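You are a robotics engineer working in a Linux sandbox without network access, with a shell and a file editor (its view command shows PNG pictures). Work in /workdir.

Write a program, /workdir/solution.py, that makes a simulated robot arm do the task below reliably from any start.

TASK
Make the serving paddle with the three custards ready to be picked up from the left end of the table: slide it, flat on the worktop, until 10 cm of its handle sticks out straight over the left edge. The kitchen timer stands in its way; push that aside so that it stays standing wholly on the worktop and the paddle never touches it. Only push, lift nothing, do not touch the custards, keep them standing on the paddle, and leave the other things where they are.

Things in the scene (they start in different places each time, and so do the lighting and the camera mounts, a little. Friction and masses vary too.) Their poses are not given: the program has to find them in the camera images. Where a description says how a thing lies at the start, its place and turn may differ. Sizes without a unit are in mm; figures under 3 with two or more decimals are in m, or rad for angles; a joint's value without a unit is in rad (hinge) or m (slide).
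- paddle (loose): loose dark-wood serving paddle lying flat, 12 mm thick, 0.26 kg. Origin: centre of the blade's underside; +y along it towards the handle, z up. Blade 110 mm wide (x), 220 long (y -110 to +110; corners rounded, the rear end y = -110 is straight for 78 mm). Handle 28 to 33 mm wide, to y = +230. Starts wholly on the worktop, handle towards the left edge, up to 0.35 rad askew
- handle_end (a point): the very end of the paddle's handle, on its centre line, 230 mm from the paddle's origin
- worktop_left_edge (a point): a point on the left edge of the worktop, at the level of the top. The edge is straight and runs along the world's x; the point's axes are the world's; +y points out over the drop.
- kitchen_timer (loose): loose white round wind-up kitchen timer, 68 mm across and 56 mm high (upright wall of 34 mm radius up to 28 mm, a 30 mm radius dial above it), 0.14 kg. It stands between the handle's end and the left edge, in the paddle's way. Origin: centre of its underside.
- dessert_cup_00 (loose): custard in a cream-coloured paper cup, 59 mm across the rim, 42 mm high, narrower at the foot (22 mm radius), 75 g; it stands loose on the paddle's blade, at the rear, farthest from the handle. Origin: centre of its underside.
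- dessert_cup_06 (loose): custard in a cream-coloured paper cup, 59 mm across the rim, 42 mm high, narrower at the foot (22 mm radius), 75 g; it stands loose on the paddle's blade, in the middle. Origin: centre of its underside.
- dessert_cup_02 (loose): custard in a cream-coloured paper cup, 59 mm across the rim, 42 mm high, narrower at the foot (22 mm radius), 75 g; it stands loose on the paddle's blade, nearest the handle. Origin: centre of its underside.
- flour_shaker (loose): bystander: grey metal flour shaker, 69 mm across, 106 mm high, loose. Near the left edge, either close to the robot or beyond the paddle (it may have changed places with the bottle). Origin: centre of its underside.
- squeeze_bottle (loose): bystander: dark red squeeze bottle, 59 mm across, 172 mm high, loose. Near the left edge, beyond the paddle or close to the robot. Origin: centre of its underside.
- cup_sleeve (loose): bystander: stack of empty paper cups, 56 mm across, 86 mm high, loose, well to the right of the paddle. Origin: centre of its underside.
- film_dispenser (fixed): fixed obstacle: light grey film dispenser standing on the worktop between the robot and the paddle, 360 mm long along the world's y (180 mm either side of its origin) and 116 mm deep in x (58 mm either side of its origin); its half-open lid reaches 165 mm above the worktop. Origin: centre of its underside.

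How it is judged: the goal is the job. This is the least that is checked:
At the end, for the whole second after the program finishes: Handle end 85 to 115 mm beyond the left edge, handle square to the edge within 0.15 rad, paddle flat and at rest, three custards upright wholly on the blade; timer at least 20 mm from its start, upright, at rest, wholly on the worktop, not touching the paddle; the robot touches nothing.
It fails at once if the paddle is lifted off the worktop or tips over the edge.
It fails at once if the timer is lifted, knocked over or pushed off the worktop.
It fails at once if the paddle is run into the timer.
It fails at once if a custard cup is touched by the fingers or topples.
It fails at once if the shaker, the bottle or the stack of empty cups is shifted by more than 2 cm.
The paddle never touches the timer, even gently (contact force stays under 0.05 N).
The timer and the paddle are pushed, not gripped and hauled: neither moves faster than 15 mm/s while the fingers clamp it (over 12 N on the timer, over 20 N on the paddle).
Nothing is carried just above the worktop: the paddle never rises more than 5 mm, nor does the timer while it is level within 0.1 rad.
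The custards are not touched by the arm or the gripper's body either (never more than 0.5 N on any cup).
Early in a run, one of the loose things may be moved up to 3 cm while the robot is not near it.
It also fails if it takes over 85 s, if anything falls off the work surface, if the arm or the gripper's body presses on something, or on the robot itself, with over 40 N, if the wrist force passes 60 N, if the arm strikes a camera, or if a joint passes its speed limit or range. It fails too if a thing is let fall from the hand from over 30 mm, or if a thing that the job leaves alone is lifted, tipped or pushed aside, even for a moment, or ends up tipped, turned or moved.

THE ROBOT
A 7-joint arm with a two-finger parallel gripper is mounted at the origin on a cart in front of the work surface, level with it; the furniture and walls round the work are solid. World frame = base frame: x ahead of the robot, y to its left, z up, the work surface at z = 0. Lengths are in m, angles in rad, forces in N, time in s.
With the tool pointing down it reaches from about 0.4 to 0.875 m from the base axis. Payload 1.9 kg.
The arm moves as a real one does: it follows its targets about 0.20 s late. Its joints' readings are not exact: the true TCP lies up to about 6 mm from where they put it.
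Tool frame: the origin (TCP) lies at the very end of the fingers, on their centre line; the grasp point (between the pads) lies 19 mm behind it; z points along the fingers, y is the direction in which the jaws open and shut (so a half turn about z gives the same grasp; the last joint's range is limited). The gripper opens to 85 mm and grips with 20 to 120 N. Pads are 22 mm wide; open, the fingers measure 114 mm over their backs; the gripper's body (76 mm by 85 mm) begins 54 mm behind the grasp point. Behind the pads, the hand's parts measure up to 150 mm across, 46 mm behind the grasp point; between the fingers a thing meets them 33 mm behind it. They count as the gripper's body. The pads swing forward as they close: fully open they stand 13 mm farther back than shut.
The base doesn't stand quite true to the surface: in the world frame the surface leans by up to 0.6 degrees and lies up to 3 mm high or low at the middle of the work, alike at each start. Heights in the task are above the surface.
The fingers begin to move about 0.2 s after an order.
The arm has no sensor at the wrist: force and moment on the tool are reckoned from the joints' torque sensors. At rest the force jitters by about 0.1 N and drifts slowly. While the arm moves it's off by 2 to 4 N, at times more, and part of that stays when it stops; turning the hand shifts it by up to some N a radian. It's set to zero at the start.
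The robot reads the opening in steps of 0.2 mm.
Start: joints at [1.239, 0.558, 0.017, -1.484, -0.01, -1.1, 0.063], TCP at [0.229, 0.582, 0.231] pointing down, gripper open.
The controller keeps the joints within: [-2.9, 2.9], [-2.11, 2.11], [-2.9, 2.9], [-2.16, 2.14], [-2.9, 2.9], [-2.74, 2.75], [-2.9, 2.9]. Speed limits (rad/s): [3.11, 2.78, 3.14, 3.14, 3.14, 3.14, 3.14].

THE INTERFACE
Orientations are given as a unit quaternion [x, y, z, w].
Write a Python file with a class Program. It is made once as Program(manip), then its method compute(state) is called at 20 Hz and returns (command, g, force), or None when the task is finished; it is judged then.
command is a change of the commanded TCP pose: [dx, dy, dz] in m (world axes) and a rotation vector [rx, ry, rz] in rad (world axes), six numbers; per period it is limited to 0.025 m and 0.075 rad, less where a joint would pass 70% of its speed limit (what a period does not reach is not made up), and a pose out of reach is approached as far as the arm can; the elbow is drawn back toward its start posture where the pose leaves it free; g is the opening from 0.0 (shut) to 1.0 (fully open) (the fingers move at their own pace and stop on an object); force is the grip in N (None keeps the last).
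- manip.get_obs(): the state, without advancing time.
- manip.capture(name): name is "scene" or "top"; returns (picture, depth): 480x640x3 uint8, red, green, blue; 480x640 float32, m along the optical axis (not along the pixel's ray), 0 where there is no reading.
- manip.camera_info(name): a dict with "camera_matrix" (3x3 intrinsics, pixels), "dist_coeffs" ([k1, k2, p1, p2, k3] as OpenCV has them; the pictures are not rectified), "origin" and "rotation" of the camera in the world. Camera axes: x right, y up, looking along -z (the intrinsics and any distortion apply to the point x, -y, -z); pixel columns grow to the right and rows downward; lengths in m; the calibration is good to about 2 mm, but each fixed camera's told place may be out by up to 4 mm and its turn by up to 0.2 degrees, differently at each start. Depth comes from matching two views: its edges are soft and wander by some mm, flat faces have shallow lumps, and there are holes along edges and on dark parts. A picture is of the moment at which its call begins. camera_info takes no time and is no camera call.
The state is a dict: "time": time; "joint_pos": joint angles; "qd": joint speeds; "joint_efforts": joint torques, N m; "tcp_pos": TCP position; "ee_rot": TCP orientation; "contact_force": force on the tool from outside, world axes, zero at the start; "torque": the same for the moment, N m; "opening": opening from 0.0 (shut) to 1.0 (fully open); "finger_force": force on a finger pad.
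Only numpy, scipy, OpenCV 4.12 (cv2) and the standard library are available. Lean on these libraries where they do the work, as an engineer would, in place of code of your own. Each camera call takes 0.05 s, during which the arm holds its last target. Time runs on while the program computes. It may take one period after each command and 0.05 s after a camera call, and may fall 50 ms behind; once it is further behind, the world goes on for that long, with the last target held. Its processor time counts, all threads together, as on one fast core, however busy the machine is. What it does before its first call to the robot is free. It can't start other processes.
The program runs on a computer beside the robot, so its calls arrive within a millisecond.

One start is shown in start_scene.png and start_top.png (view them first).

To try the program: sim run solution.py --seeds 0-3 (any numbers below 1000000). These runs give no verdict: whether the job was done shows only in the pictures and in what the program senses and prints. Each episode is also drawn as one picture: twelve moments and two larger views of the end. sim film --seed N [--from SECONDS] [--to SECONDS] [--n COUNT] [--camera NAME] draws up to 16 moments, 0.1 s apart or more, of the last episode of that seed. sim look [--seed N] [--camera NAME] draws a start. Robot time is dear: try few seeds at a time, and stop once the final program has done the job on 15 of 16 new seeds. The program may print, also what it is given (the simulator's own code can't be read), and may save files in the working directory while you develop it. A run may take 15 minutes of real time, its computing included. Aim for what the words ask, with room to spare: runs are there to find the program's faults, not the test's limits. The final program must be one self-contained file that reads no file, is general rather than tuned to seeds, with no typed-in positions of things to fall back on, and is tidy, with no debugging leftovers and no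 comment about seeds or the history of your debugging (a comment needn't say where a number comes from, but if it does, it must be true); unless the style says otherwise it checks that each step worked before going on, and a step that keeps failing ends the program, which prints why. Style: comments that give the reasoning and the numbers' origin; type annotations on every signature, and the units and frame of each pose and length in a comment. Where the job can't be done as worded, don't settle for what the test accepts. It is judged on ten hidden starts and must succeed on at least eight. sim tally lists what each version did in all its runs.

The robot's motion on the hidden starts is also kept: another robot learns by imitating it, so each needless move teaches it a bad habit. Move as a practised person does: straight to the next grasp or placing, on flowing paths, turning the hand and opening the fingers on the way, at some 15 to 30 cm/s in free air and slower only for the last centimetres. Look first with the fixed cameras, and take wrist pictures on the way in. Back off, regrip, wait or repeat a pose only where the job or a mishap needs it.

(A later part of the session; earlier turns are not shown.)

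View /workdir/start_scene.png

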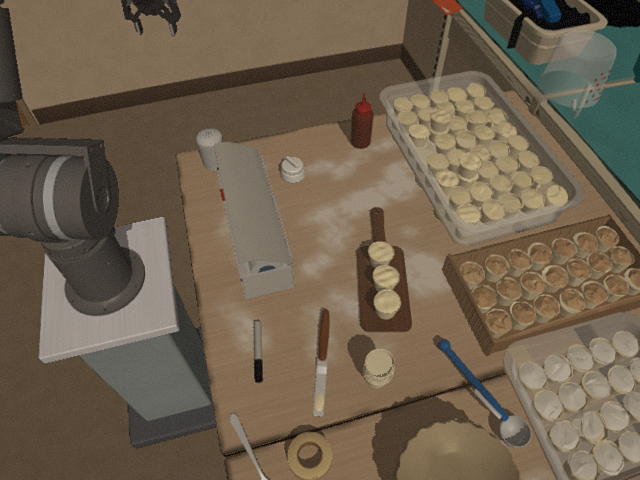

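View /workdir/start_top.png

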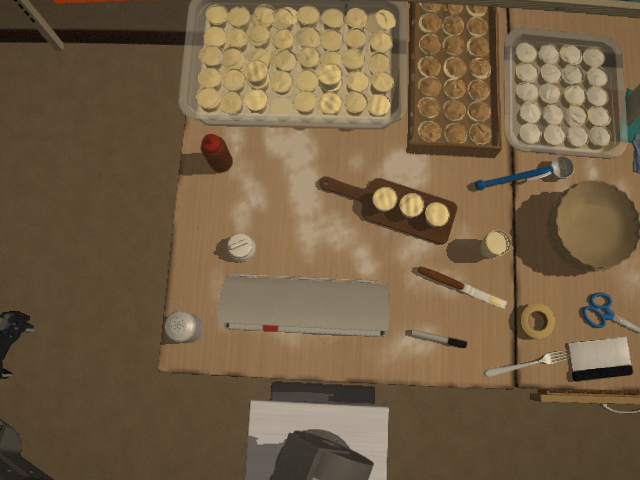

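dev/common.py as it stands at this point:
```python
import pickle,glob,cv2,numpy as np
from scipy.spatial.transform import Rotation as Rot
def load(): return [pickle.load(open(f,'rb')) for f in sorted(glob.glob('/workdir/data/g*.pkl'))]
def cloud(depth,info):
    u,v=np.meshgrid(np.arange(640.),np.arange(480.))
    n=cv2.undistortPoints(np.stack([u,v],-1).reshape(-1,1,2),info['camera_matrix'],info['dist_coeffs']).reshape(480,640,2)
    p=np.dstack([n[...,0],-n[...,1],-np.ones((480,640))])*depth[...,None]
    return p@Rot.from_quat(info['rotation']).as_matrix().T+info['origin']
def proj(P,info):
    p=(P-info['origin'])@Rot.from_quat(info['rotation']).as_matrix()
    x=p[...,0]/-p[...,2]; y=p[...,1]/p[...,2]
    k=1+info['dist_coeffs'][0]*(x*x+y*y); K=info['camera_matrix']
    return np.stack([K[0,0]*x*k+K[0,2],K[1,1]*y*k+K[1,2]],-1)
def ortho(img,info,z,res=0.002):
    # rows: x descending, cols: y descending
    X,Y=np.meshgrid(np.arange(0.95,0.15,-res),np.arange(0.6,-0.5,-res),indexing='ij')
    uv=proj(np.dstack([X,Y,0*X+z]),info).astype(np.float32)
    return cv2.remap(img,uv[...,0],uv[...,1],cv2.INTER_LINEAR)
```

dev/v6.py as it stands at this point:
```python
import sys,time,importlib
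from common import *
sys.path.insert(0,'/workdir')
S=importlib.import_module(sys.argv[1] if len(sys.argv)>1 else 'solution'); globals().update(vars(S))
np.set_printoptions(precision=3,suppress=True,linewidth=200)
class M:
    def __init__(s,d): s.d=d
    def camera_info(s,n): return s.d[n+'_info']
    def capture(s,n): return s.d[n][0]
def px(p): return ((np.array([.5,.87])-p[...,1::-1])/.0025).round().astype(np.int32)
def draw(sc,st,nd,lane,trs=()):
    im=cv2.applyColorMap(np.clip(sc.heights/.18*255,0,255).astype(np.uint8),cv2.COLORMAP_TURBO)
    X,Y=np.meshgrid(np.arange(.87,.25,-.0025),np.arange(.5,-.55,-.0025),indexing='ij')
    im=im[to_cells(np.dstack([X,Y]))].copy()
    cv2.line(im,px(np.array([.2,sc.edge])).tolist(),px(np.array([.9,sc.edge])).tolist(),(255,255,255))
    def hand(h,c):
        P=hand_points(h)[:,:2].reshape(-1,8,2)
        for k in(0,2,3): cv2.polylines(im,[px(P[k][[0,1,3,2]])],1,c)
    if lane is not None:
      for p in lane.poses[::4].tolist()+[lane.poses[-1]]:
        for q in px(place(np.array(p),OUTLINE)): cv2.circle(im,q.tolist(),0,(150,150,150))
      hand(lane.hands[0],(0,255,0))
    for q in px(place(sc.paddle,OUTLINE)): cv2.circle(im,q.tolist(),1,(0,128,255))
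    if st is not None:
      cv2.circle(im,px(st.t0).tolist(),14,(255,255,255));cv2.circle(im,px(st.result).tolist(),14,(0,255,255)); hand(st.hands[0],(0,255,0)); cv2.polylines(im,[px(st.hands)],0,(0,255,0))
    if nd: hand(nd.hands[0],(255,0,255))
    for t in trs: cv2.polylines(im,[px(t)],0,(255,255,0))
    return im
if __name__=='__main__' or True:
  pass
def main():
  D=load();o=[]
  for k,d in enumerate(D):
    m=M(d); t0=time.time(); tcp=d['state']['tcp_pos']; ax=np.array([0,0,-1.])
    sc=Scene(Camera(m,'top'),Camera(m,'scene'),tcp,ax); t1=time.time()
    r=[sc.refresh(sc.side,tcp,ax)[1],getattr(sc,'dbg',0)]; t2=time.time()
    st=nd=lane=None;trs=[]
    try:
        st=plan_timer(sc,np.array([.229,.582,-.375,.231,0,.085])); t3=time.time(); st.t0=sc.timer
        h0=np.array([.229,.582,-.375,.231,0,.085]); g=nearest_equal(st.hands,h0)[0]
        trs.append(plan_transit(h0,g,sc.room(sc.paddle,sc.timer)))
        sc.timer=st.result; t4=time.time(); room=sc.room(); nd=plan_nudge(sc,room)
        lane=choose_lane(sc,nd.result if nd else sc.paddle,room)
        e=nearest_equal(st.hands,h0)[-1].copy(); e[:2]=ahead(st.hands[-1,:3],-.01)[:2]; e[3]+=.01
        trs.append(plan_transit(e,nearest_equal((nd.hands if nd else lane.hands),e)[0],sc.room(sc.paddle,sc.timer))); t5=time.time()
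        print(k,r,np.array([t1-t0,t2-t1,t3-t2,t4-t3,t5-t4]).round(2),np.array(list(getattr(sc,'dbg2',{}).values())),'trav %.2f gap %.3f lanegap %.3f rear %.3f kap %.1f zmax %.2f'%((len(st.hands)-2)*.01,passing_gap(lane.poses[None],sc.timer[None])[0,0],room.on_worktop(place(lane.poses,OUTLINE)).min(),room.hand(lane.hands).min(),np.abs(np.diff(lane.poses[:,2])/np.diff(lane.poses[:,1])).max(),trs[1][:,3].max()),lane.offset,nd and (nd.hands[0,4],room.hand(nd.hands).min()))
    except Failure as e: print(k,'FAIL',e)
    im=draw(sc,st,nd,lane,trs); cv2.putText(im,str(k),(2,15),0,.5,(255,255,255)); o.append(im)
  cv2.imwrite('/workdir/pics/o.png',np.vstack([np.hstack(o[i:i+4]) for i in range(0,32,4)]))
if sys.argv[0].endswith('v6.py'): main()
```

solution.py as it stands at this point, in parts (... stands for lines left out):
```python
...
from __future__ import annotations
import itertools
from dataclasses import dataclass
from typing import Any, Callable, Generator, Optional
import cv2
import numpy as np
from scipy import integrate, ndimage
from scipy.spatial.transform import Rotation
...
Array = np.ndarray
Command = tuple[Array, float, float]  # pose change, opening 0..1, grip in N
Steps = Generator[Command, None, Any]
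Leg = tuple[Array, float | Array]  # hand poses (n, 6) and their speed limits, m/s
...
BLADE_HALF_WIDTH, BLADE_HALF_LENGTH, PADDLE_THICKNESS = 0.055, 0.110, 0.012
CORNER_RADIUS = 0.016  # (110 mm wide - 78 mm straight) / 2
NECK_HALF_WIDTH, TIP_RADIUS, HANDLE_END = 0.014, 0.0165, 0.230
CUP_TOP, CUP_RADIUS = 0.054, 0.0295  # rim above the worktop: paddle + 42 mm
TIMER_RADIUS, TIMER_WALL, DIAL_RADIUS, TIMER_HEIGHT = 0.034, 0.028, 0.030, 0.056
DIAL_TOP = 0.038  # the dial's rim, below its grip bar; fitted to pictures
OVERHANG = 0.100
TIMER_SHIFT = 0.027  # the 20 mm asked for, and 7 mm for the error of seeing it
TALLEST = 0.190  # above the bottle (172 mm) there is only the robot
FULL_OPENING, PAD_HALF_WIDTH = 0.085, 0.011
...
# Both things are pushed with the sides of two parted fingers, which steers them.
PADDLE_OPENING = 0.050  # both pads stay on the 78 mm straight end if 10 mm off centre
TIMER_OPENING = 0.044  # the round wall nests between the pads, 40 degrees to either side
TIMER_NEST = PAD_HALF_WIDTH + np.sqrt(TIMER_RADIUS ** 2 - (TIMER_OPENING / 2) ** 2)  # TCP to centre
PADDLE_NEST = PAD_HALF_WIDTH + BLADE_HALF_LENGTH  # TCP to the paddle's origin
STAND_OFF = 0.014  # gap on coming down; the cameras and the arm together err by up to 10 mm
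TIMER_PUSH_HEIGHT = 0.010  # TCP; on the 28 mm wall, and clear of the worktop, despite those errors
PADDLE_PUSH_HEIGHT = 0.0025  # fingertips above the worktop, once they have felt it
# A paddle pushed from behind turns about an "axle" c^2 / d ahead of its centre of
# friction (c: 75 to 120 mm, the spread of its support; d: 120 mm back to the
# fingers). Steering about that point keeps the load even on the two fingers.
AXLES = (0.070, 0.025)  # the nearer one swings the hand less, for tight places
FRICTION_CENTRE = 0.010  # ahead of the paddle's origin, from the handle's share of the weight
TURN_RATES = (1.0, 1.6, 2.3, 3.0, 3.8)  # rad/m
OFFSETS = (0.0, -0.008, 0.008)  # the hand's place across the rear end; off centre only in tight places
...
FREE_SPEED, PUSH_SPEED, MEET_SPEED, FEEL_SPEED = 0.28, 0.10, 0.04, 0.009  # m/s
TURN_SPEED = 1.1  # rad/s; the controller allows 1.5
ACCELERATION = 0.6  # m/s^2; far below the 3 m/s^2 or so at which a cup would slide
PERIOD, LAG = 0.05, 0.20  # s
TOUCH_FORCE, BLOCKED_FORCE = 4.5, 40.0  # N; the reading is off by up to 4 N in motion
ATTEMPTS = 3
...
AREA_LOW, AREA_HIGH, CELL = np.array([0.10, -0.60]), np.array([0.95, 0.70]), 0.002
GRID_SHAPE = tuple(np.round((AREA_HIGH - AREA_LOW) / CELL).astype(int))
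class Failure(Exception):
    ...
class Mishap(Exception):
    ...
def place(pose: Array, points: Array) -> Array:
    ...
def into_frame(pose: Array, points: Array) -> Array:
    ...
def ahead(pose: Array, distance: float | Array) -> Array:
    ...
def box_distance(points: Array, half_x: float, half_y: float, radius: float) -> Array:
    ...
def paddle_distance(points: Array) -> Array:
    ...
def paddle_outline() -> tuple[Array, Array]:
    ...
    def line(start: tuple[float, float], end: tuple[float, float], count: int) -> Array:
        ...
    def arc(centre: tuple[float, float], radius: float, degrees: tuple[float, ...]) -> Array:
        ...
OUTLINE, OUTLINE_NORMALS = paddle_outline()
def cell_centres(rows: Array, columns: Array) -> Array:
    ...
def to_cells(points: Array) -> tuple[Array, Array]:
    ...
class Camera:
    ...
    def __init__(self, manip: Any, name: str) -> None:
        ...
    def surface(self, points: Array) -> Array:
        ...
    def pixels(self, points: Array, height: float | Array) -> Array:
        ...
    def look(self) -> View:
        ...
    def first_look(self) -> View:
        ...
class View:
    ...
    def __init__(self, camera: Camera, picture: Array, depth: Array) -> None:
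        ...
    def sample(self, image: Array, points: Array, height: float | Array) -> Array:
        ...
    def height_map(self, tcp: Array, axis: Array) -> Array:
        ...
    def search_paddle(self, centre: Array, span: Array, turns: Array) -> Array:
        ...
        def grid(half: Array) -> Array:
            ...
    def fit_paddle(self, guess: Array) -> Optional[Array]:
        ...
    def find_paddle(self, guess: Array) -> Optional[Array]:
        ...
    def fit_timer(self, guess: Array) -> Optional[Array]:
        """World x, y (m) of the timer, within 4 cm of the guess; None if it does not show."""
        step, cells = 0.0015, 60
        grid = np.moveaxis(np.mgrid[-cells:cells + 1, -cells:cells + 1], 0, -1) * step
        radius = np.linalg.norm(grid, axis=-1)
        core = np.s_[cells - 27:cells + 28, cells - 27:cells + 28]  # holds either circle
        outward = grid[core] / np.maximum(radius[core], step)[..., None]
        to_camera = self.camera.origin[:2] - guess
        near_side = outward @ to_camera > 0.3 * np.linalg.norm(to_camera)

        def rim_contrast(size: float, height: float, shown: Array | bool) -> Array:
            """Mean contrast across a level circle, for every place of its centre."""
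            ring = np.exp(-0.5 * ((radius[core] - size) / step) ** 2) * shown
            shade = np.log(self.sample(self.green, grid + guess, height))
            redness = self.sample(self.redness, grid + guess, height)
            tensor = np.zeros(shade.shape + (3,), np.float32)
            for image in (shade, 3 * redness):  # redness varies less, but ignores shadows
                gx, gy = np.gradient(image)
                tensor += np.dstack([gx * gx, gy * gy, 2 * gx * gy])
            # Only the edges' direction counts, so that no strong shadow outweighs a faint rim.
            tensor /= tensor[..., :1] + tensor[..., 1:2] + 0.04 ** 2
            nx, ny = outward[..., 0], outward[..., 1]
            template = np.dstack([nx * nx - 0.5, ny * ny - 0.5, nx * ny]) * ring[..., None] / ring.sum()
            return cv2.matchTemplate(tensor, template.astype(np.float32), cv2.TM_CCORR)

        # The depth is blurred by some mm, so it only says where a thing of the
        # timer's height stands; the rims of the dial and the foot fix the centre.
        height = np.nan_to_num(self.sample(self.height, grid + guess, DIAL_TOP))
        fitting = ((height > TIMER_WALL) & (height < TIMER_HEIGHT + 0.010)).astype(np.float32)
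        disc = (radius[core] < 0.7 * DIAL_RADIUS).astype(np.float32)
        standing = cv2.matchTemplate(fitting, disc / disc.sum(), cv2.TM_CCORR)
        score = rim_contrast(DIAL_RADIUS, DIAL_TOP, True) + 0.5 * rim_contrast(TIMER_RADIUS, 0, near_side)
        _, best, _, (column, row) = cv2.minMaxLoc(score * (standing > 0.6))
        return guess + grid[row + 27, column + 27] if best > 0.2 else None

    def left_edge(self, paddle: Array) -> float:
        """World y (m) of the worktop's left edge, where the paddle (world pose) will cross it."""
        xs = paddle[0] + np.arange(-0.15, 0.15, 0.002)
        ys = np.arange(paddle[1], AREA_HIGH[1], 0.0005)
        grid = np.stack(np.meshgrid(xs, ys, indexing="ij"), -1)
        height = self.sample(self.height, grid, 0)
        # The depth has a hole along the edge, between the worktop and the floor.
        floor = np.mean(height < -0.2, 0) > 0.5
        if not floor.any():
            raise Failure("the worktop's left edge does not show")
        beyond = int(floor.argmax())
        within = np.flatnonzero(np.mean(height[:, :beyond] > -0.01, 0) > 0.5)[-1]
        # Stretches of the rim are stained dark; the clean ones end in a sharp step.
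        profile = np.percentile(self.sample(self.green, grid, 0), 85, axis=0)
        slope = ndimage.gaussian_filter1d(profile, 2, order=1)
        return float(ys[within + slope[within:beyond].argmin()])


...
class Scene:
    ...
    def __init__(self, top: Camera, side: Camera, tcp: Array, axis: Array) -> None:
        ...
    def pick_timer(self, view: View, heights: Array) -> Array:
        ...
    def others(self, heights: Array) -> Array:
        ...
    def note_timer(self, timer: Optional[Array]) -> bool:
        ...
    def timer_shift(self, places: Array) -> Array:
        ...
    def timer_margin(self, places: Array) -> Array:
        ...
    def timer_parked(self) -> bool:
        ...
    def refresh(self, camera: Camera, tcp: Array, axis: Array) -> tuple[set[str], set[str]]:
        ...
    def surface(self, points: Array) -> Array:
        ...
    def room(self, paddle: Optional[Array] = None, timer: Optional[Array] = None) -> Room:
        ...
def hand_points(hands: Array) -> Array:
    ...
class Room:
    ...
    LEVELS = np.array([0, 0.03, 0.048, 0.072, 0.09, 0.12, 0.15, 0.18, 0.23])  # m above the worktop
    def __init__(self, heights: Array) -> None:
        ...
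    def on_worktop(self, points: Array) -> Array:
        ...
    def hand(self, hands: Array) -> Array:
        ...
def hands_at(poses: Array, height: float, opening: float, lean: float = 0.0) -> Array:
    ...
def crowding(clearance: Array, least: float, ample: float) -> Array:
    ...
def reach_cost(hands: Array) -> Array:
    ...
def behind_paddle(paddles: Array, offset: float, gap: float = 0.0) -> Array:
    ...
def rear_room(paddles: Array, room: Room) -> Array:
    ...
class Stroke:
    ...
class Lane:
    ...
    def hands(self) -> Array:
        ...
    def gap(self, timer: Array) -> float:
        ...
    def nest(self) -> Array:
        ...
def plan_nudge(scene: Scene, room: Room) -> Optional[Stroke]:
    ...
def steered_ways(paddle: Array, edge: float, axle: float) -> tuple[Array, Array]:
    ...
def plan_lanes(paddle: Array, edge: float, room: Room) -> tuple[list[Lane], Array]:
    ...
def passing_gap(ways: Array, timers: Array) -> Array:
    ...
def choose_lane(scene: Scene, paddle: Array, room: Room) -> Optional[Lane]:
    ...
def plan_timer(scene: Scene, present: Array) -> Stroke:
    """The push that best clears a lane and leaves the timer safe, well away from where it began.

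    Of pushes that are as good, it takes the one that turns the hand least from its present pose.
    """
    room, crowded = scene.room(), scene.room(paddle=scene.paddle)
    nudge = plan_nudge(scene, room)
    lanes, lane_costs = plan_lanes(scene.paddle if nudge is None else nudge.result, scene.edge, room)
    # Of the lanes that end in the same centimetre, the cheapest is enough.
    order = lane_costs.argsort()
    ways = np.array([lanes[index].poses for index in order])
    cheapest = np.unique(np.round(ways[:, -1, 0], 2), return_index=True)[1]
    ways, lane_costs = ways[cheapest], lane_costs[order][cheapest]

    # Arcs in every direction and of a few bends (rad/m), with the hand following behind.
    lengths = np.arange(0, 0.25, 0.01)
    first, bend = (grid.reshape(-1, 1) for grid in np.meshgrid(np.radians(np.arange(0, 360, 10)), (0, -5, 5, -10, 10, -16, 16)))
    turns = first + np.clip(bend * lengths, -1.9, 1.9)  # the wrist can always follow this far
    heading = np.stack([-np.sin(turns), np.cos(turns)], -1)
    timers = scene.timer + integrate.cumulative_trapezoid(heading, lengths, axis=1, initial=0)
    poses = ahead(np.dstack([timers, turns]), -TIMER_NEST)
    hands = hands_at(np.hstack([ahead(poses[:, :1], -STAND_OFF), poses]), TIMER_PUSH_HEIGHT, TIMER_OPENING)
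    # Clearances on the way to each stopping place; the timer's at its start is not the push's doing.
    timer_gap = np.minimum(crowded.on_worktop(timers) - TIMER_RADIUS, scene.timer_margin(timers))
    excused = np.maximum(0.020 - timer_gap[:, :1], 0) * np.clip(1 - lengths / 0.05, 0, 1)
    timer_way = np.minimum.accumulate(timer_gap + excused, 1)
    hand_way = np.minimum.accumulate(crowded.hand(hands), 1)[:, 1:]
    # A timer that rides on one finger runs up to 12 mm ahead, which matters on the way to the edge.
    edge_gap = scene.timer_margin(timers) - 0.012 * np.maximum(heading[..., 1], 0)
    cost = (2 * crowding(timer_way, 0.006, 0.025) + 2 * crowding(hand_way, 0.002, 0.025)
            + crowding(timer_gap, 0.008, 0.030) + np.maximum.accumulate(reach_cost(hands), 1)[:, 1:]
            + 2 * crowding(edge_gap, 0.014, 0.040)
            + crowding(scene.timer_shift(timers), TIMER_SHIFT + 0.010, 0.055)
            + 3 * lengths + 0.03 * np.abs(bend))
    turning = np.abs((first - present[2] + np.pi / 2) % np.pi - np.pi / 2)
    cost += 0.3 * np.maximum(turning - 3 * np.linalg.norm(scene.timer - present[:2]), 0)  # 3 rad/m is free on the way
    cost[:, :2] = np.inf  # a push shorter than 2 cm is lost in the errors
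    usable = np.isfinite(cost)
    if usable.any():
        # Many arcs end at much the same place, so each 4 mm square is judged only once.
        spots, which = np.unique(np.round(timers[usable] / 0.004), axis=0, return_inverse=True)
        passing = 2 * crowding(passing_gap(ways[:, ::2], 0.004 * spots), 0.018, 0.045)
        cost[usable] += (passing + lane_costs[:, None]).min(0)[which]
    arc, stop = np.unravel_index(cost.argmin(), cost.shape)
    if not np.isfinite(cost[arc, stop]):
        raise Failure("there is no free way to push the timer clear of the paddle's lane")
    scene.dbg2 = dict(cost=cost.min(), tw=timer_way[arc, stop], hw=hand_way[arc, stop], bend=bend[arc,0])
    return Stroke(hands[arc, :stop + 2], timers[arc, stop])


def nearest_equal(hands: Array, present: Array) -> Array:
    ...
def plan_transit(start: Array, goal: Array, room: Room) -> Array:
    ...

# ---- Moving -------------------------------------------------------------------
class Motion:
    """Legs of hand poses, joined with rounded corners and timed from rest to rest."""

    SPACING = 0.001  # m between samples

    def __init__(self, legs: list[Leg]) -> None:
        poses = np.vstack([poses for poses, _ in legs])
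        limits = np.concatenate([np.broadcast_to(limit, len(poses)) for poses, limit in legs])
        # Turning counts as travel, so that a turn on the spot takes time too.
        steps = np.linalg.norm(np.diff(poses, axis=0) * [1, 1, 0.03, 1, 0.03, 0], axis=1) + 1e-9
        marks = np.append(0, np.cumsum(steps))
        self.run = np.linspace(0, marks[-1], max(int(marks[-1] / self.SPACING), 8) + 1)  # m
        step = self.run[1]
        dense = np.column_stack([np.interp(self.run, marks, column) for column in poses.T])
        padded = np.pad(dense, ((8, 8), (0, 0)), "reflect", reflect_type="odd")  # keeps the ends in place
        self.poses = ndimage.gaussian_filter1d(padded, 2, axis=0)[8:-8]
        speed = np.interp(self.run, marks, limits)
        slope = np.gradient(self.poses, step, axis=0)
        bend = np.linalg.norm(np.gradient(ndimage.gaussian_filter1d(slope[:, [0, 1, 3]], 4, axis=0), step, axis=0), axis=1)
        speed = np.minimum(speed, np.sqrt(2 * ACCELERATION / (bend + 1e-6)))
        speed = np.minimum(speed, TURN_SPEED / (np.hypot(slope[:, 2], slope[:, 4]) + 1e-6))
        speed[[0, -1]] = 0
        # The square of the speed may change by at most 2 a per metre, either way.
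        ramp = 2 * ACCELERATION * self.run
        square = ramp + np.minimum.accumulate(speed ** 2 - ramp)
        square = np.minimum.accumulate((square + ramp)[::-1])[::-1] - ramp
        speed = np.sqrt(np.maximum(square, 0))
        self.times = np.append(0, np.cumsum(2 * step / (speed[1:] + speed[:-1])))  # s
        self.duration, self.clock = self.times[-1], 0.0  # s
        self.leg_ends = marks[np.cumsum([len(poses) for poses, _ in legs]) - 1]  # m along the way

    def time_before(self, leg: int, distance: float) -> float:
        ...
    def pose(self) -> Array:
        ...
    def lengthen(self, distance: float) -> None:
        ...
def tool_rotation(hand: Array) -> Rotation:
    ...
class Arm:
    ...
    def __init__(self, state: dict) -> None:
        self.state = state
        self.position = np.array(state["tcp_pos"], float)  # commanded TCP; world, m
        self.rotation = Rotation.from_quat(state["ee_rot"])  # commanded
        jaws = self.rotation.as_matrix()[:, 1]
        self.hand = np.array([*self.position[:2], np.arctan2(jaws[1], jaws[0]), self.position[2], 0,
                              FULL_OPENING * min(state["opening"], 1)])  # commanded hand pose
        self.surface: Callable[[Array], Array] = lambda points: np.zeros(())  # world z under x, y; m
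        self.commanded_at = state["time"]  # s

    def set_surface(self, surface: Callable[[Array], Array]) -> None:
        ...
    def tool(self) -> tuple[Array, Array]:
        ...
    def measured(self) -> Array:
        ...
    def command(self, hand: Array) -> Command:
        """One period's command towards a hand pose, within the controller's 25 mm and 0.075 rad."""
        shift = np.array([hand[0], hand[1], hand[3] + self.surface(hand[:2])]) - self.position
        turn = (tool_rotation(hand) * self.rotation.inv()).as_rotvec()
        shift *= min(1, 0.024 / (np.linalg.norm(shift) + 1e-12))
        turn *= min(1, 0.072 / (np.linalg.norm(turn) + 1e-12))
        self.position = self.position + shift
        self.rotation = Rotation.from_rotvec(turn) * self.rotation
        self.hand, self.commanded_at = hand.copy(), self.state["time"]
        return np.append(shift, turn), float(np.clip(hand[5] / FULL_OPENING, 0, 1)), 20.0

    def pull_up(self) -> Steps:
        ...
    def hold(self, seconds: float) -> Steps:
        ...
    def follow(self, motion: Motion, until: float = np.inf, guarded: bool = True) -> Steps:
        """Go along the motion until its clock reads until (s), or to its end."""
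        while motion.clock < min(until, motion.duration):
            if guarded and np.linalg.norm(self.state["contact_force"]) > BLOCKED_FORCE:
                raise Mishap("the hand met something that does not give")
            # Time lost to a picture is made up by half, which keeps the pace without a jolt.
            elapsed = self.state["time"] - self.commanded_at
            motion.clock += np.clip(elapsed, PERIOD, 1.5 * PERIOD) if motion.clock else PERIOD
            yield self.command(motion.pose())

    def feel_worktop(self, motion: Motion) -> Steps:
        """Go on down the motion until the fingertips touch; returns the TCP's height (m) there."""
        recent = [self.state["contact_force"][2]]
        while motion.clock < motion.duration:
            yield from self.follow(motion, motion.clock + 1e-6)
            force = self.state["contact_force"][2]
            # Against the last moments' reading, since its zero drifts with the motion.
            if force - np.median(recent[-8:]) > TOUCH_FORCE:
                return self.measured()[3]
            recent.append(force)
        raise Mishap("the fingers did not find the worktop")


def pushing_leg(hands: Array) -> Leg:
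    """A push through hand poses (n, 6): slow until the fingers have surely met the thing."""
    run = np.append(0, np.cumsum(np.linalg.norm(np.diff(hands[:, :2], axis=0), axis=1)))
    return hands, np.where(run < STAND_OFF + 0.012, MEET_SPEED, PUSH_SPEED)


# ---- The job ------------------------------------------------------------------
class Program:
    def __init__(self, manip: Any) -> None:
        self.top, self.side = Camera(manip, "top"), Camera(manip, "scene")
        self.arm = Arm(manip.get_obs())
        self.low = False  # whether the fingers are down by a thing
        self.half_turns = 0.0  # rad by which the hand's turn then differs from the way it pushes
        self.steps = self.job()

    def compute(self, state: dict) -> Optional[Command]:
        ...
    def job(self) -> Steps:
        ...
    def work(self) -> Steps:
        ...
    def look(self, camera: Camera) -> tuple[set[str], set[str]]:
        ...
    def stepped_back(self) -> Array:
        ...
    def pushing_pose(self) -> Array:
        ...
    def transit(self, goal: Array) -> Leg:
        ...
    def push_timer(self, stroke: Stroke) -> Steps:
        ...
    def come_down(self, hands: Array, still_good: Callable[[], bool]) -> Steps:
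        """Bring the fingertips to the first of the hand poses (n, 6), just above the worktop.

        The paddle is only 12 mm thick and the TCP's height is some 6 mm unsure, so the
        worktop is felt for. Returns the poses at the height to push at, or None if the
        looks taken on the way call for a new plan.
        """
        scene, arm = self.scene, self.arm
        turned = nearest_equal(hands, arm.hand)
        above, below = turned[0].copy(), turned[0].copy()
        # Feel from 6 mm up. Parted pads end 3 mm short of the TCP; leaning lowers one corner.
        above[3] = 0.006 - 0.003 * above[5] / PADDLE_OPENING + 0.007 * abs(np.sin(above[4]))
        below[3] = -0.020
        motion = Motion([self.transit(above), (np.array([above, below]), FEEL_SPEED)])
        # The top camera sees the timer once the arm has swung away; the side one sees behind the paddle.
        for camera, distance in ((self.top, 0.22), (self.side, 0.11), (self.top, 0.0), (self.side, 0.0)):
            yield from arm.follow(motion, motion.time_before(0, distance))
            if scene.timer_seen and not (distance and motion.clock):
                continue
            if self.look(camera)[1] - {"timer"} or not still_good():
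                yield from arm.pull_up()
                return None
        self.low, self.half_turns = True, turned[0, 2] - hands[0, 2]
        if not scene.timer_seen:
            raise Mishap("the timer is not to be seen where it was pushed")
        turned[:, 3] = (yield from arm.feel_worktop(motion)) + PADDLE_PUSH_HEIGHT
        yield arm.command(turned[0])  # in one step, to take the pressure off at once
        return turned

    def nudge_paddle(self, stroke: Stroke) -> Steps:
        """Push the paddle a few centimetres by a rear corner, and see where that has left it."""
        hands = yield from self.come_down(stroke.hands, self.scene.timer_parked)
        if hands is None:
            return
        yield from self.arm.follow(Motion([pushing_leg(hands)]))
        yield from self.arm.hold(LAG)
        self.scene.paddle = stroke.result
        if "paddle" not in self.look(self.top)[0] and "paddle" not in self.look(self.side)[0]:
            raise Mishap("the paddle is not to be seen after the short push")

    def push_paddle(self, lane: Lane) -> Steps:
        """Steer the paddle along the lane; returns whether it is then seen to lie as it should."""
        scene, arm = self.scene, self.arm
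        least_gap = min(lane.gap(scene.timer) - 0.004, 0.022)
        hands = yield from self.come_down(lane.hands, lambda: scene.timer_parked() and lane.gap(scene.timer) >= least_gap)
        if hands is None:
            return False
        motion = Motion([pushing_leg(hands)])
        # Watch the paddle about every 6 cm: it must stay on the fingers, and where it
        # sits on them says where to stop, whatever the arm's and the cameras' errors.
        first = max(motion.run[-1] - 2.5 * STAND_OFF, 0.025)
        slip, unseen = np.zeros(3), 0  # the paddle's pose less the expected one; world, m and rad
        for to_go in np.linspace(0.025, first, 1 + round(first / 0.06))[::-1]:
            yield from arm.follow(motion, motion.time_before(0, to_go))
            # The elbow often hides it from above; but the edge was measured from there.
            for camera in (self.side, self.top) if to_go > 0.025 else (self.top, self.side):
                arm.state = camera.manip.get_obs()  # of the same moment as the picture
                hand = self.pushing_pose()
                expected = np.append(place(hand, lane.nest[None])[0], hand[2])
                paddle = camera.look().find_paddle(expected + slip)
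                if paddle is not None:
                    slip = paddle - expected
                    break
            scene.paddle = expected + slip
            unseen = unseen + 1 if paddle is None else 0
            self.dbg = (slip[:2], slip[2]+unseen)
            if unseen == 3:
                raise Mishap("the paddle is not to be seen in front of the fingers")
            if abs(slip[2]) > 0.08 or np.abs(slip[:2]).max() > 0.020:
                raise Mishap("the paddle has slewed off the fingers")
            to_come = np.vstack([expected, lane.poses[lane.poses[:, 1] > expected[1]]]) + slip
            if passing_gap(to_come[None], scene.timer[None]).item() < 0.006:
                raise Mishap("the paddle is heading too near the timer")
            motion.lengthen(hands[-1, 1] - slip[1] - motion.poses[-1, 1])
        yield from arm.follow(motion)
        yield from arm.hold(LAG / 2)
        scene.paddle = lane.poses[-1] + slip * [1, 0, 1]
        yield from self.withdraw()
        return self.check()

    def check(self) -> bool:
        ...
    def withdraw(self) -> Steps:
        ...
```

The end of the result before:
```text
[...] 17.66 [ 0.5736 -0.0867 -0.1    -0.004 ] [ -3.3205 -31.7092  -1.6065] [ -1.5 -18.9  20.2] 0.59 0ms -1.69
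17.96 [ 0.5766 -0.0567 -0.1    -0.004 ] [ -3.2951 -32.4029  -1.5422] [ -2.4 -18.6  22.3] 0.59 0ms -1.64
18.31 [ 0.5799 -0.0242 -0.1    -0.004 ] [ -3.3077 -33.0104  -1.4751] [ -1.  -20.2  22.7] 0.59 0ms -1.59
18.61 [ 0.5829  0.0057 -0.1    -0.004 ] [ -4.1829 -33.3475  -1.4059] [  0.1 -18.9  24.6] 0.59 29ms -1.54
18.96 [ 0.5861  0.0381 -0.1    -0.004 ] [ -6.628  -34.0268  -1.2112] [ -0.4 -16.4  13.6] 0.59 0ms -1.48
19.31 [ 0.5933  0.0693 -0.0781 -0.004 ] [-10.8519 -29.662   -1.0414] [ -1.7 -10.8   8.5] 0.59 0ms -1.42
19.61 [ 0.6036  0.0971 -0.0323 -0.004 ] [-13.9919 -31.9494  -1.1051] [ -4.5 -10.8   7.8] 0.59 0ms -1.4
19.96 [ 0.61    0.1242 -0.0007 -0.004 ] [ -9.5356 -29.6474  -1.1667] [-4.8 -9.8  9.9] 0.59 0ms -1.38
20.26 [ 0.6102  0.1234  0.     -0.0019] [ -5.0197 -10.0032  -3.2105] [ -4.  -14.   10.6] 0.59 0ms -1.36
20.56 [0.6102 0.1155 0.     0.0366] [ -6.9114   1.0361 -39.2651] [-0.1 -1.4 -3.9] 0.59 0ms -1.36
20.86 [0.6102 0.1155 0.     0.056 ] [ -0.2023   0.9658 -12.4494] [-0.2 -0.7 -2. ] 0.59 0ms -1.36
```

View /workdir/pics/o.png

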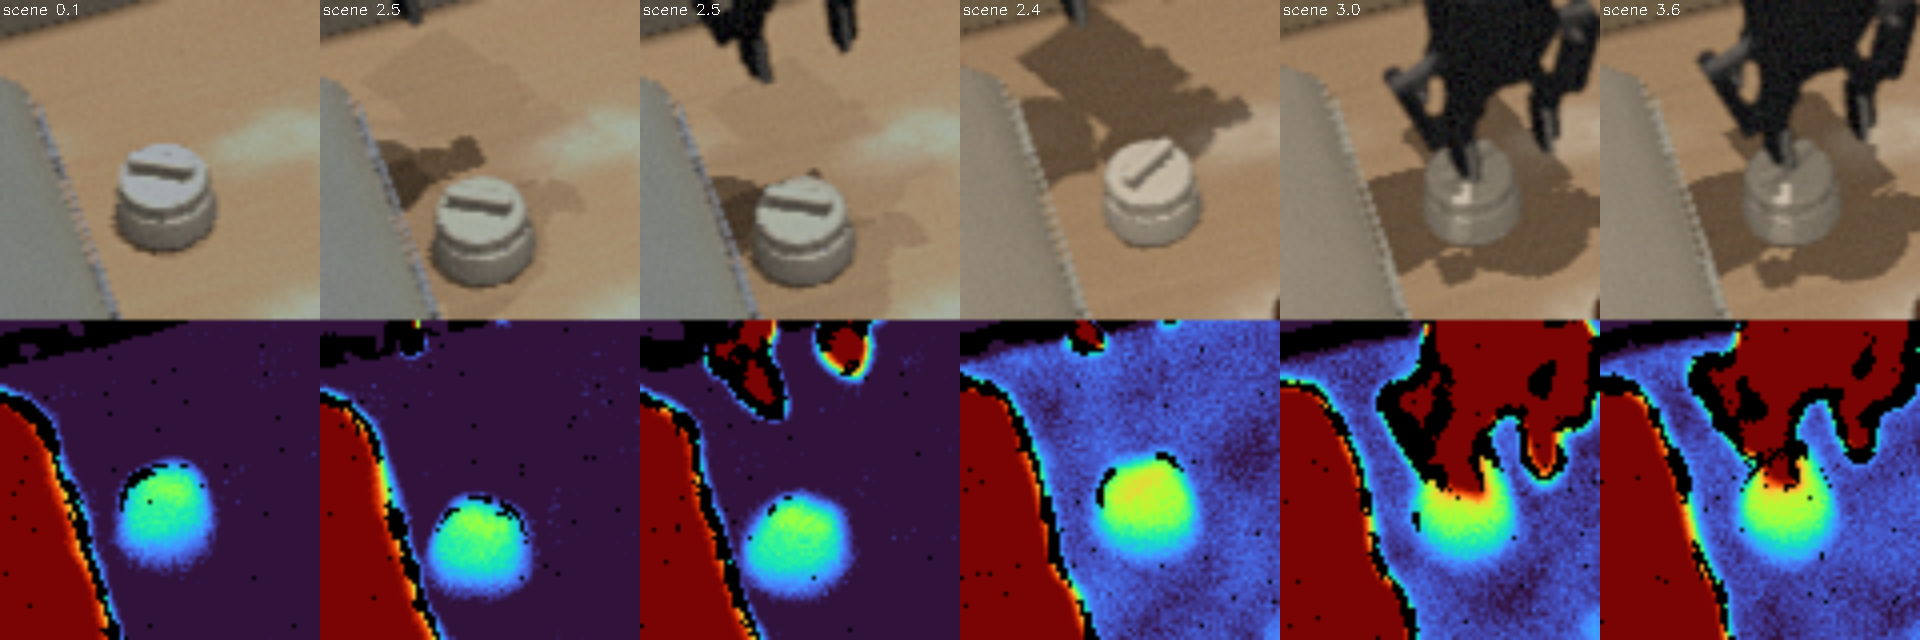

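```bash
cd /workdir; cat > dev/r6.py <<'E'
import sys
from common import *
np.set_printoptions(precision=1,suppress=True,linewidth=250)
for f in sys.argv[1:]:
  L=pickle.load(open(f,'rb')); R=[r for r in L['rows'] if L['t0']-.1<r[0]['time'] and r[1][3]<L['floor']+.012][::3]
  print(f); print(' z',np.array([(r[0]['tcp_pos'][2]-r[2][2]+r[1][3]-L['floor'])*1000 for r in R])); print(' F',np.array([r[0]['contact_force'][2] for r in R]).round().astype(int))
E
python3 dev/r6.py data/r_1944*.pkl data/r_19458172.pkl data/r_19833248.pkl data/r_19839394.pkl data/r_19875281.pkl
```

```text
data/r_19441443.pkl
 z [ 0.3 -0.   0.1  1.   3.8  4.1  4.   4.   3.8  3.8  3.8  3.8  3.7  3.8  3.7  3.7  3.7  3.7  3.8  3.9  3.9  4.4  5.   4.3  3.9  3.8  3.8  3.8  4.  24.4 11.6  6.5  5.   3.3  1.6  0.3]
 F [ 1 16  3  0 -1 -2  0  3  1  2  1  3  1  1  1  2  1  1 -1 -2  0 -2  0  2  1  2  1  1 -1  1  1  1  1  1  1 19]
data/r_19444083.pkl
 z [ 0.2 -0.   0.1  0.1  1.4  2.9  4.   6.   7.3  5.6  4.   3.9  3.9  3.8  3.8  3.8  3.8  3.7  3.6  1.7  3.1  3.7  3.7  3.8  3.9  3.9  3.9  4.   4.   4.2  4.3 24.7 11.6  6.5  4.9  3.3  1.6  0.3]
 F [ 2 18  5  0 -2 -1 -1  0  0  1  2  1  1  2  1 -1  0  1  1  0 -1  0  1  0  2  2  2  1  0  0  0  1  1  2  2  2  3 14]
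data/r_19446066.pkl
 z [ 0.2 -0.   0.2  0.2  1.9  3.3  4.3  6.5  7.   5.1  4.   3.9  3.9  3.8  3.8  3.7  3.7  3.7  3.7  3.7  3.7  3.8  3.8  3.8  3.7  3.7  2.9  1.7  3.6  3.7  3.8  3.9  3.8  3.8  3.8  3.8  3.9  3.9  4.  24.9 11.7  6.5  5.   3.3  1.6  0.1]
 F [ 1 14  1  0  0 -2 -2 -1  0  1  0  0  2  0 -1  0  0  0 -2 -2 -1 -1 -2 -2 -2  0  0 -1 -2 -2 -3 -2  1  1  1  0  0  1 -1  0 -2 -2 -1  0  0  0]
data/r_19458172.pkl
 z [ 0.1 -0.   0.1  0.8  3.5  3.9  4.   4.   4.   3.9  3.9  3.7  3.8  3.9  3.8  3.8  3.8  3.8  3.8  3.8  3.8  3.8  3.8  3.8  3.9  3.9  3.9  4.8  5.2  4.4  4.1  4.   4.   3.8  3.7  3.8  3.8  4.  24.8 11.6  6.5  5.   3.3  1.6  0.9]
 F [ 3 14  5  1  1  1  1  2  3  2  2  1  2  2  3  2  3  2  3  3  3  3  3  4  2  1  0  1  3  3  4  3  3  2  3  0  2  1  3  2  2  2  1  2 21]
data/r_19833248.pkl
 z [ 0.  -0.1  0.6  0.9  1.2  1.8  2.7  4.9  7.1  5.5  3.6  3.4  3.4  3.3  3.2  3.3  3.2  3.1  3.1  3.   1.6  2.3  3.2  3.3  3.2  3.4  3.5  3.6  3.7]
 F [10 14  0  0 -1 -1 -1 -1 -1  1  1  0  1  1  2 -1  1  1 -1  2  1 -2 -1  0  1 -2 -1  0  0]
data/r_19839394.pkl
 z [ 0.  -0.1 -0.1 -0.1 -0.2 -0.2  0.6  2.5  2.7  2.7  2.9  3.2  3.3  3.5  3.8  3.6  3.4  3.2  3.3  3.2  3.2  3.2  3.3  3.4]
 F [20 27 26 21 21 21  0 -1  0  0  0 -1 -1  1  2  2  1  2 -1  1 -1  0  0  0]
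data/r_19875281.pkl
 z [ 0.  -0.1 -0.2 -0.1 -0.2 -0.2 -0.2 -0.3 -0.4 -0.5 -0.5 -0.4  0.1  2.5  3.1  3.3  3.   3.   3.   3.2  3.3  3.5  3.6  3.5  3.5  3.3]
 F [12 23 19  9  9  8  9 11 16 19 16  7  0 -1 -1  1  1 -1 -1  0 -1 -3 -1  0  1 -1]
```

```bash
cd /workdir; python3 - <<'E'
s=open('solution.py').read()
def rep(a,b):
    global s
    assert s.count(a)==1,(a,s.count(a))
    s=s.replace(a,b)
i=s.index("        # The depth is blurred by some mm"); j=s.index("    def left_edge")
s=s[:i]+'''        def share(mask: Array) -> Array:
            """Share of the dial's middle that lies in the mask, for every place of its centre."""
            disc = (radius[core] < 0.7 * DIAL_RADIUS).astype(np.float32)
            return cv2.matchTemplate(mask.astype(np.float32), disc / disc.sum(), cv2.TM_CCORR)

        # The depth is blurred by some mm, so it only rules out places where nothing stands
        # and confirms the height; the rims of the dial and the foot fix the centre.
        height = self.sample(self.height, grid + guess, DIAL_TOP)
        score = rim_contrast(DIAL_RADIUS, DIAL_TOP, True) + 0.5 * rim_contrast(TIMER_RADIUS, 0, near_side)
        _, best, _, (column, row) = cv2.minMaxLoc(score * (share(height < TIMER_WALL) < 0.3))
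        standing = share((height > TIMER_WALL) & (height < TIMER_HEIGHT + 0.010))[row, column]
        self.dbg = (best, standing)
        return guess + grid[row + half, column + half] if best > 0.2 and standing > 0.3 else None

'''+s[j:]
rep("step, cells = 0.0015, 60\n","step, cells, half = 0.0015, 60, 27  # m per cell; half sizes of the window and of the templates\n")
rep("np.s_[cells - 27:cells + 28, cells - 27:cells + 28]  # holds either circle","np.s_[cells - half:cells + half + 1, cells - half:cells + half + 1]")
# lean for the timer
rep('''    hands = hands_at(np.hstack([ahead(poses[:, :1], -STAND_OFF), poses]), TIMER_PUSH_HEIGHT, TIMER_OPENING)
''','''    poses = np.hstack([ahead(poses[:, :1], -STAND_OFF), poses])
    # Leaning by 0.2 rad takes the hand's widest part 2 cm aside and keeps both pads on the wall.
    hands = np.stack([hands_at(poses, TIMER_PUSH_HEIGHT, TIMER_OPENING, lean) for lean in (0, -0.2, 0.2)])
''')
rep('''    hand_way = np.minimum.accumulate(crowded.hand(hands), 1)[:, 1:]
''','''    hand_way = np.minimum.accumulate(crowded.hand(hands), -1)
    hand_costs = 2 * crowding(hand_way, 0.002, 0.025) + np.maximum.accumulate(reach_cost(hands), -1)
    hand_costs = (hand_costs + 2 * np.abs(hands[..., 4]))[..., 1:]
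''')
rep('''(2 * crowding(timer_way, 0.006, 0.025) + 2 * crowding(hand_way, 0.002, 0.025)
            + crowding(timer_gap, 0.008, 0.030) + np.maximum.accumulate(reach_cost(hands), 1)[:, 1:]
''','''(hand_costs.min(0) + 2 * crowding(timer_way, 0.006, 0.025) + crowding(timer_gap, 0.008, 0.030)
''')
rep("hw=hand_way[arc, stop], bend=bend[arc,0])","hw=hand_way[hand_costs[:, arc, stop].argmin(), arc, stop+1], bend=bend[arc,0], lean=hand_costs[:, arc, stop].argmin())")
rep("Stroke(hands[arc, :stop + 2]","Stroke(hands[hand_costs[:, arc, stop].argmin(), arc, :stop + 2]")
rep("(0, -5, 5, -10, 10, -16, 16)","(0, -5, 5, -10, 10)")
# lift-off
rep("PADDLE_PUSH_HEIGHT = 0.0025 ","PADDLE_PUSH_HEIGHT = 0.003 ")
rep("        yield arm.command(turned[0])  # in one step, to take the pressure off at once\n","")
rep('''        """Go on down the motion until the fingertips touch; returns the TCP's height (m) there."""''','''        """Go on down the motion until the fingertips touch, and lift off; returns the TCP's height (m) at the touch."""''')
rep('''                return self.measured()[3]
            recent.append(force)
        raise Mishap("the fingers did not find the worktop")
''','''                break
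            recent.append(force)
        else:
            raise Mishap("the fingers did not find the worktop")
        floor, self.free_force = self.measured()[3], float(np.median(recent[-8:]))
        # Rubber tips that are moved on while they still touch dig in and stay down.
        lifted = self.hand.copy()
        lifted[3] = floor + 0.005
        for _ in range(10):
            yield self.command(lifted)
            if self.measured()[3] > floor + 0.0005:
                break
        return floor

    def ease(self) -> float:
        """Extra height (m) for fingertips that skim the worktop: up while they rub, slowly back after."""
        rubbing = self.state["contact_force"][2] - self.free_force > 6.0  # N; over the 4 N of error
        self.relief = float(np.clip(self.relief + (0.001 if rubbing else -0.0003), 0, 0.003))
        return self.relief
''')
rep("        self.commanded_at = state[\"time\"]  # s\n","        self.commanded_at = state[\"time\"]  # s\n        self.free_force, self.relief = 0.0, 0.0  # upward force (N) read just above the worktop; m, see ease\n")
rep("            yield self.command(motion.pose())\n","            hand = motion.pose()\n            if motion.skimming:\n                hand[3] += self.ease()\n            yield self.command(hand)\n")
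rep("legs: list[Leg]) -> None:\n","legs: list[Leg], skimming: bool = False) -> None:\n        self.skimming = skimming  # whether the fingertips run just above the worktop\n")
s=s.replace("Motion([pushing_leg(hands)])","Motion([pushing_leg(hands)], skimming=True)")
rep("float(np.clip(hand[5]","float(np.clip(hand[5]")
open('solution.py','w').write(s)
E
OMP_NUM_THREADS=1 python3 dev/mc.py;  python3 dev/v6.py | cut -c1-150 | egrep "^(4|9|11|12|14|15|17|18|24|28|30) "
cat > dev/r7.py <<'E'
import sys
from v6x import *
rows=[]
for f in sorted(glob.glob('/workdir/data/r_*.pkl')):
  L=pickle.load(open(f,'rb'))
  class M:
    def camera_info(s,n): return L['info'][n]
    def capture(s,n): return [c for c in L['caps'] if c[1]==n][0][2]
  sc=Scene(Camera(M(),'top'),Camera(M(),'scene'),L['rows'][0][0]['tcp_pos'],np.array([0,0,-1.]))
  low=[r[0]['time'] for r in L['rows'] if r[1][3]<.02]; t1=low[0] if low else 99
  t2=min([r[0]['time'] for r in L['rows'] if r[0]['time']>t1 and r[1][3]>.06]+[99]); out=[]
  for t,n,c in L['caps'][2:]:
    if t1<t<t2: continue
    g=sc.timer if t<=t1 else L['timer']
    v=View(sc.top if n=='top' else sc.side,*c); r=v.fit_timer(g)
    if v.dbg[1]>.1 and v.dbg[0]>.1: out.append('%s%.1f:%s/%.2f/%.2f'%(n[0],t,'-' if r is None else '%.0f'%(1000*np.linalg.norm(r-g)),*v.dbg))
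  print(f[-12:],*out)
E
sed "s/sys.argv\[1\] if len(sys.argv)>1 else //" dev/v6.py > dev/v6x.py; python3 dev/r7.py
```

```text
Counter({'ok': 441, 'tight': 4, 'there is no free lane for the paddle': 2, 'there is no room for the fingers behind the paddle': 1})
4 [set(), 26] [0.23 0.05 0.1  0.03 0.06] [ 1.559  0.029  0.014 10.     0.   ] trav 0.11 gap 0.036 lanegap 0.086 rear 0.082 kap 2.3 zmax 0.13 0.0 None
9 [set(), 14] [0.23 0.05 0.1  0.03 0.07] [1.039 0.032 0.022 0.    1.   ] trav 0.06 gap 0.040 lanegap 0.032 rear 0.023 kap 2.4 zmax 0.12 0.0 None
11 [set(), 0] [0.21 0.05 0.11 0.03 0.08] [0.672 0.043 0.025 0.    2.   ] trav 0.06 gap 0.070 lanegap 0.044 rear 0.032 kap 1.0 zmax 0.12 0.0 None
12 [set(), 4] [0.23 0.05 0.11 0.03 0.08] [2.191 0.034 0.024 0.    2.   ] trav 0.06 gap 0.053 lanegap 0.016 rear 0.020 kap 3.0 zmax 0.12 0.008 None
14 [set(), 5] [0.25 0.05 0.09 0.03 0.07] [ 2.221  0.034  0.011 -5.     2.   ] trav 0.21 gap 0.046 lanegap 0.030 rear 0.073 kap 2.4 zmax 0.12 0.0 None
15 [set(), 3] [0.22 0.05 0.1  0.03 0.07] [1.211 0.029 0.022 0.    2.   ] trav 0.06 gap 0.122 lanegap 0.032 rear 0.037 kap 3.2 zmax 0.11 0.0 None
17 [set(), 0] [0.32 0.06 0.12 0.03 0.08] [0.831 0.041 0.026 0.    2.   ] trav 0.06 gap 0.075 lanegap 0.032 rear 0.040 kap 1.7 zmax 0.11 0.0 None
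18 [set(), 8] [0.3  0.06 0.11 0.03 0.07] [  1.616   0.026   0.012 -10.      0.   ] trav 0.06 gap 0.034 lanegap 0.034 rear 0.034 kap 1.7 zmax 0.13 0.0 
24 [set(), 21] [0.33 0.08 0.12 0.03 0.07] [1.328 0.03  0.016 0.    1.   ] trav 0.13 gap 0.040 lanegap 0.034 rear 0.030 kap 1.6 zmax 0.12 0.0 None
28 [set(), 7] [0.25 0.05 0.1  0.03 0.07] [0.749 0.037 0.021 0.    2.   ] trav 0.06 gap 0.042 lanegap 0.036 rear 0.065 kap 1.0 zmax 0.11 0.0 None
30 [set(), 9] [0.28 0.06 0.12 0.03 0.07] [0.792 0.042 0.016 0.    0.   ] trav 0.13 gap 0.050 lanegap 0.034 rear 0.040 kap 1.0 zmax 0.11 0.0 None
19340376.pkl s2.5:17/0.39/1.00 s3.0:17/0.41/1.00 t8.6:0/0.51/1.00 s9.1:2/0.56/1.00 t12.6:2/0.51/0.99 t13.2:2/0.52/0.99 t13.8:2/0.23/0.34 s17.3:2/0.54/0.94
19441443.pkl s2.4:1/0.48/0.90 t6.5:2/0.53/1.00 s6.9:-/0.28/0.13 t10.1:2/0.53/0.98 s11.3:2/0.25/0.36 t11.9:2/0.53/0.93 s12.5:1/0.50/0.67 s13.0:0/0.50/0.78 t14.4:2/0.38/1.00 s14.4:0/0.50/0.60 t16.1:2/0.53/0.97 s16.1:0/0.50/0.66
19444083.pkl s2.4:1/0.52/0.97 t6.5:0/0.52/0.86 t6.5:0/0.52/0.88 s7.2:1/0.54/0.66 t10.6:0/0.51/0.90 t11.2:0/0.52/0.84 s12.3:3/0.47/0.57 s12.8:1/0.55/0.59 s13.4:3/0.42/0.56 t17.0:2/0.34/0.71
19446066.pkl s2.3:5/0.33/0.85 t7.0:3/0.51/1.00 s7.4:2/0.54/1.00 t10.5:3/0.52/1.00 t11.1:3/0.52/0.99 t11.7:3/0.52/1.00 t12.3:3/0.52/1.00 t12.9:3/0.52/0.99 t13.5:5/0.29/0.63 s14.1:2/0.52/1.00 s14.7:2/0.52/1.00 s15.3:2/0.53/1.00 s16.6:2/0.54/1.00 s18.4:2/0.54/0.99
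19458172.pkl s2.4:4/0.50/0.97 t7.4:5/0.50/0.95 t11.4:5/0.49/0.99 t11.4:5/0.49/1.00 t15.1:5/0.50/0.96 t15.7:5/0.49/0.97 t16.2:5/0.49/0.99 s16.8:0/0.52/0.71 s17.4:0/0.53/0.93 s17.9:0/0.53/0.80 s18.5:0/0.52/0.96 s19.1:0/0.53/0.84 s19.6:0/0.52/0.80 s21.0:0/0.53/0.78 s22.6:0/0.51/0.91
19796415.pkl s2.5:32/0.55/0.96 t2.5:30/0.52/0.94 s2.5:32/0.52/1.00
19824738.pkl s1.6:2/0.50/0.64 s2.1:2/0.49/0.76 t6.8:5/0.53/0.99 s7.2:3/0.48/0.97 s12.6:-/0.19/0.26 t13.2:2/0.30/0.49 s14.6:3/0.41/0.98 s14.6:3/0.42/1.00
19833248.pkl s2.4:1/0.54/0.97 s2.8:18/0.35/0.77 s3.6:18/0.41/0.99 s4.2:17/0.53/0.97 s9.8:0/0.51/0.84 s12.7:0/0.49/0.98 s13.3:2/0.50/0.86 s13.9:0/0.52/1.00 s14.6:0/0.44/0.99 s15.2:2/0.41/0.87 t15.8:2/0.43/0.69 t17.1:2/0.53/1.00 s17.1:0/0.54/0.78 t17.1:2/0.54/0.94 s17.1:0/0.55/0.88
19836632.pkl s2.5:22/0.46/0.97 s2.9:22/0.31/0.96 s3.5:22/0.33/0.90 s8.5:3/0.50/0.92 t12.5:3/0.48/0.99 s15.7:3/0.49/0.98 s16.3:3/0.49/1.00 s16.9:3/0.49/0.97 s17.5:3/0.48/0.93 s18.0:3/0.49/1.00 s18.6:3/0.49/0.92 s19.2:3/0.49/0.85 s21.1:3/0.49/1.00 s21.1:3/0.48/0.98
19839394.pkl s1.6:2/0.46/0.96 s2.1:2/0.49/1.00 s6.1:0/0.50/0.94 s9.0:0/0.50/0.91 s9.6:0/0.51/0.94 s10.2:0/0.50/1.00 s10.7:2/0.45/0.86 s12.7:0/0.42/1.00 s12.7:0/0.40/0.95
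19875281.pkl s2.4:2/0.52/1.00 s3.0:2/0.38/0.47 s3.6:3/0.34/0.62 s4.2:2/0.37/0.60 t7.4:-/0.19/0.50 s7.8:0/0.49/0.99 s10.7:0/0.49/1.00 s11.2:0/0.48/0.97 s11.8:2/0.43/0.97 s12.3:0/0.43/1.00 s12.8:0/0.45/0.93 s14.7:2/0.39/0.97 s14.7:0/0.42/0.98
```

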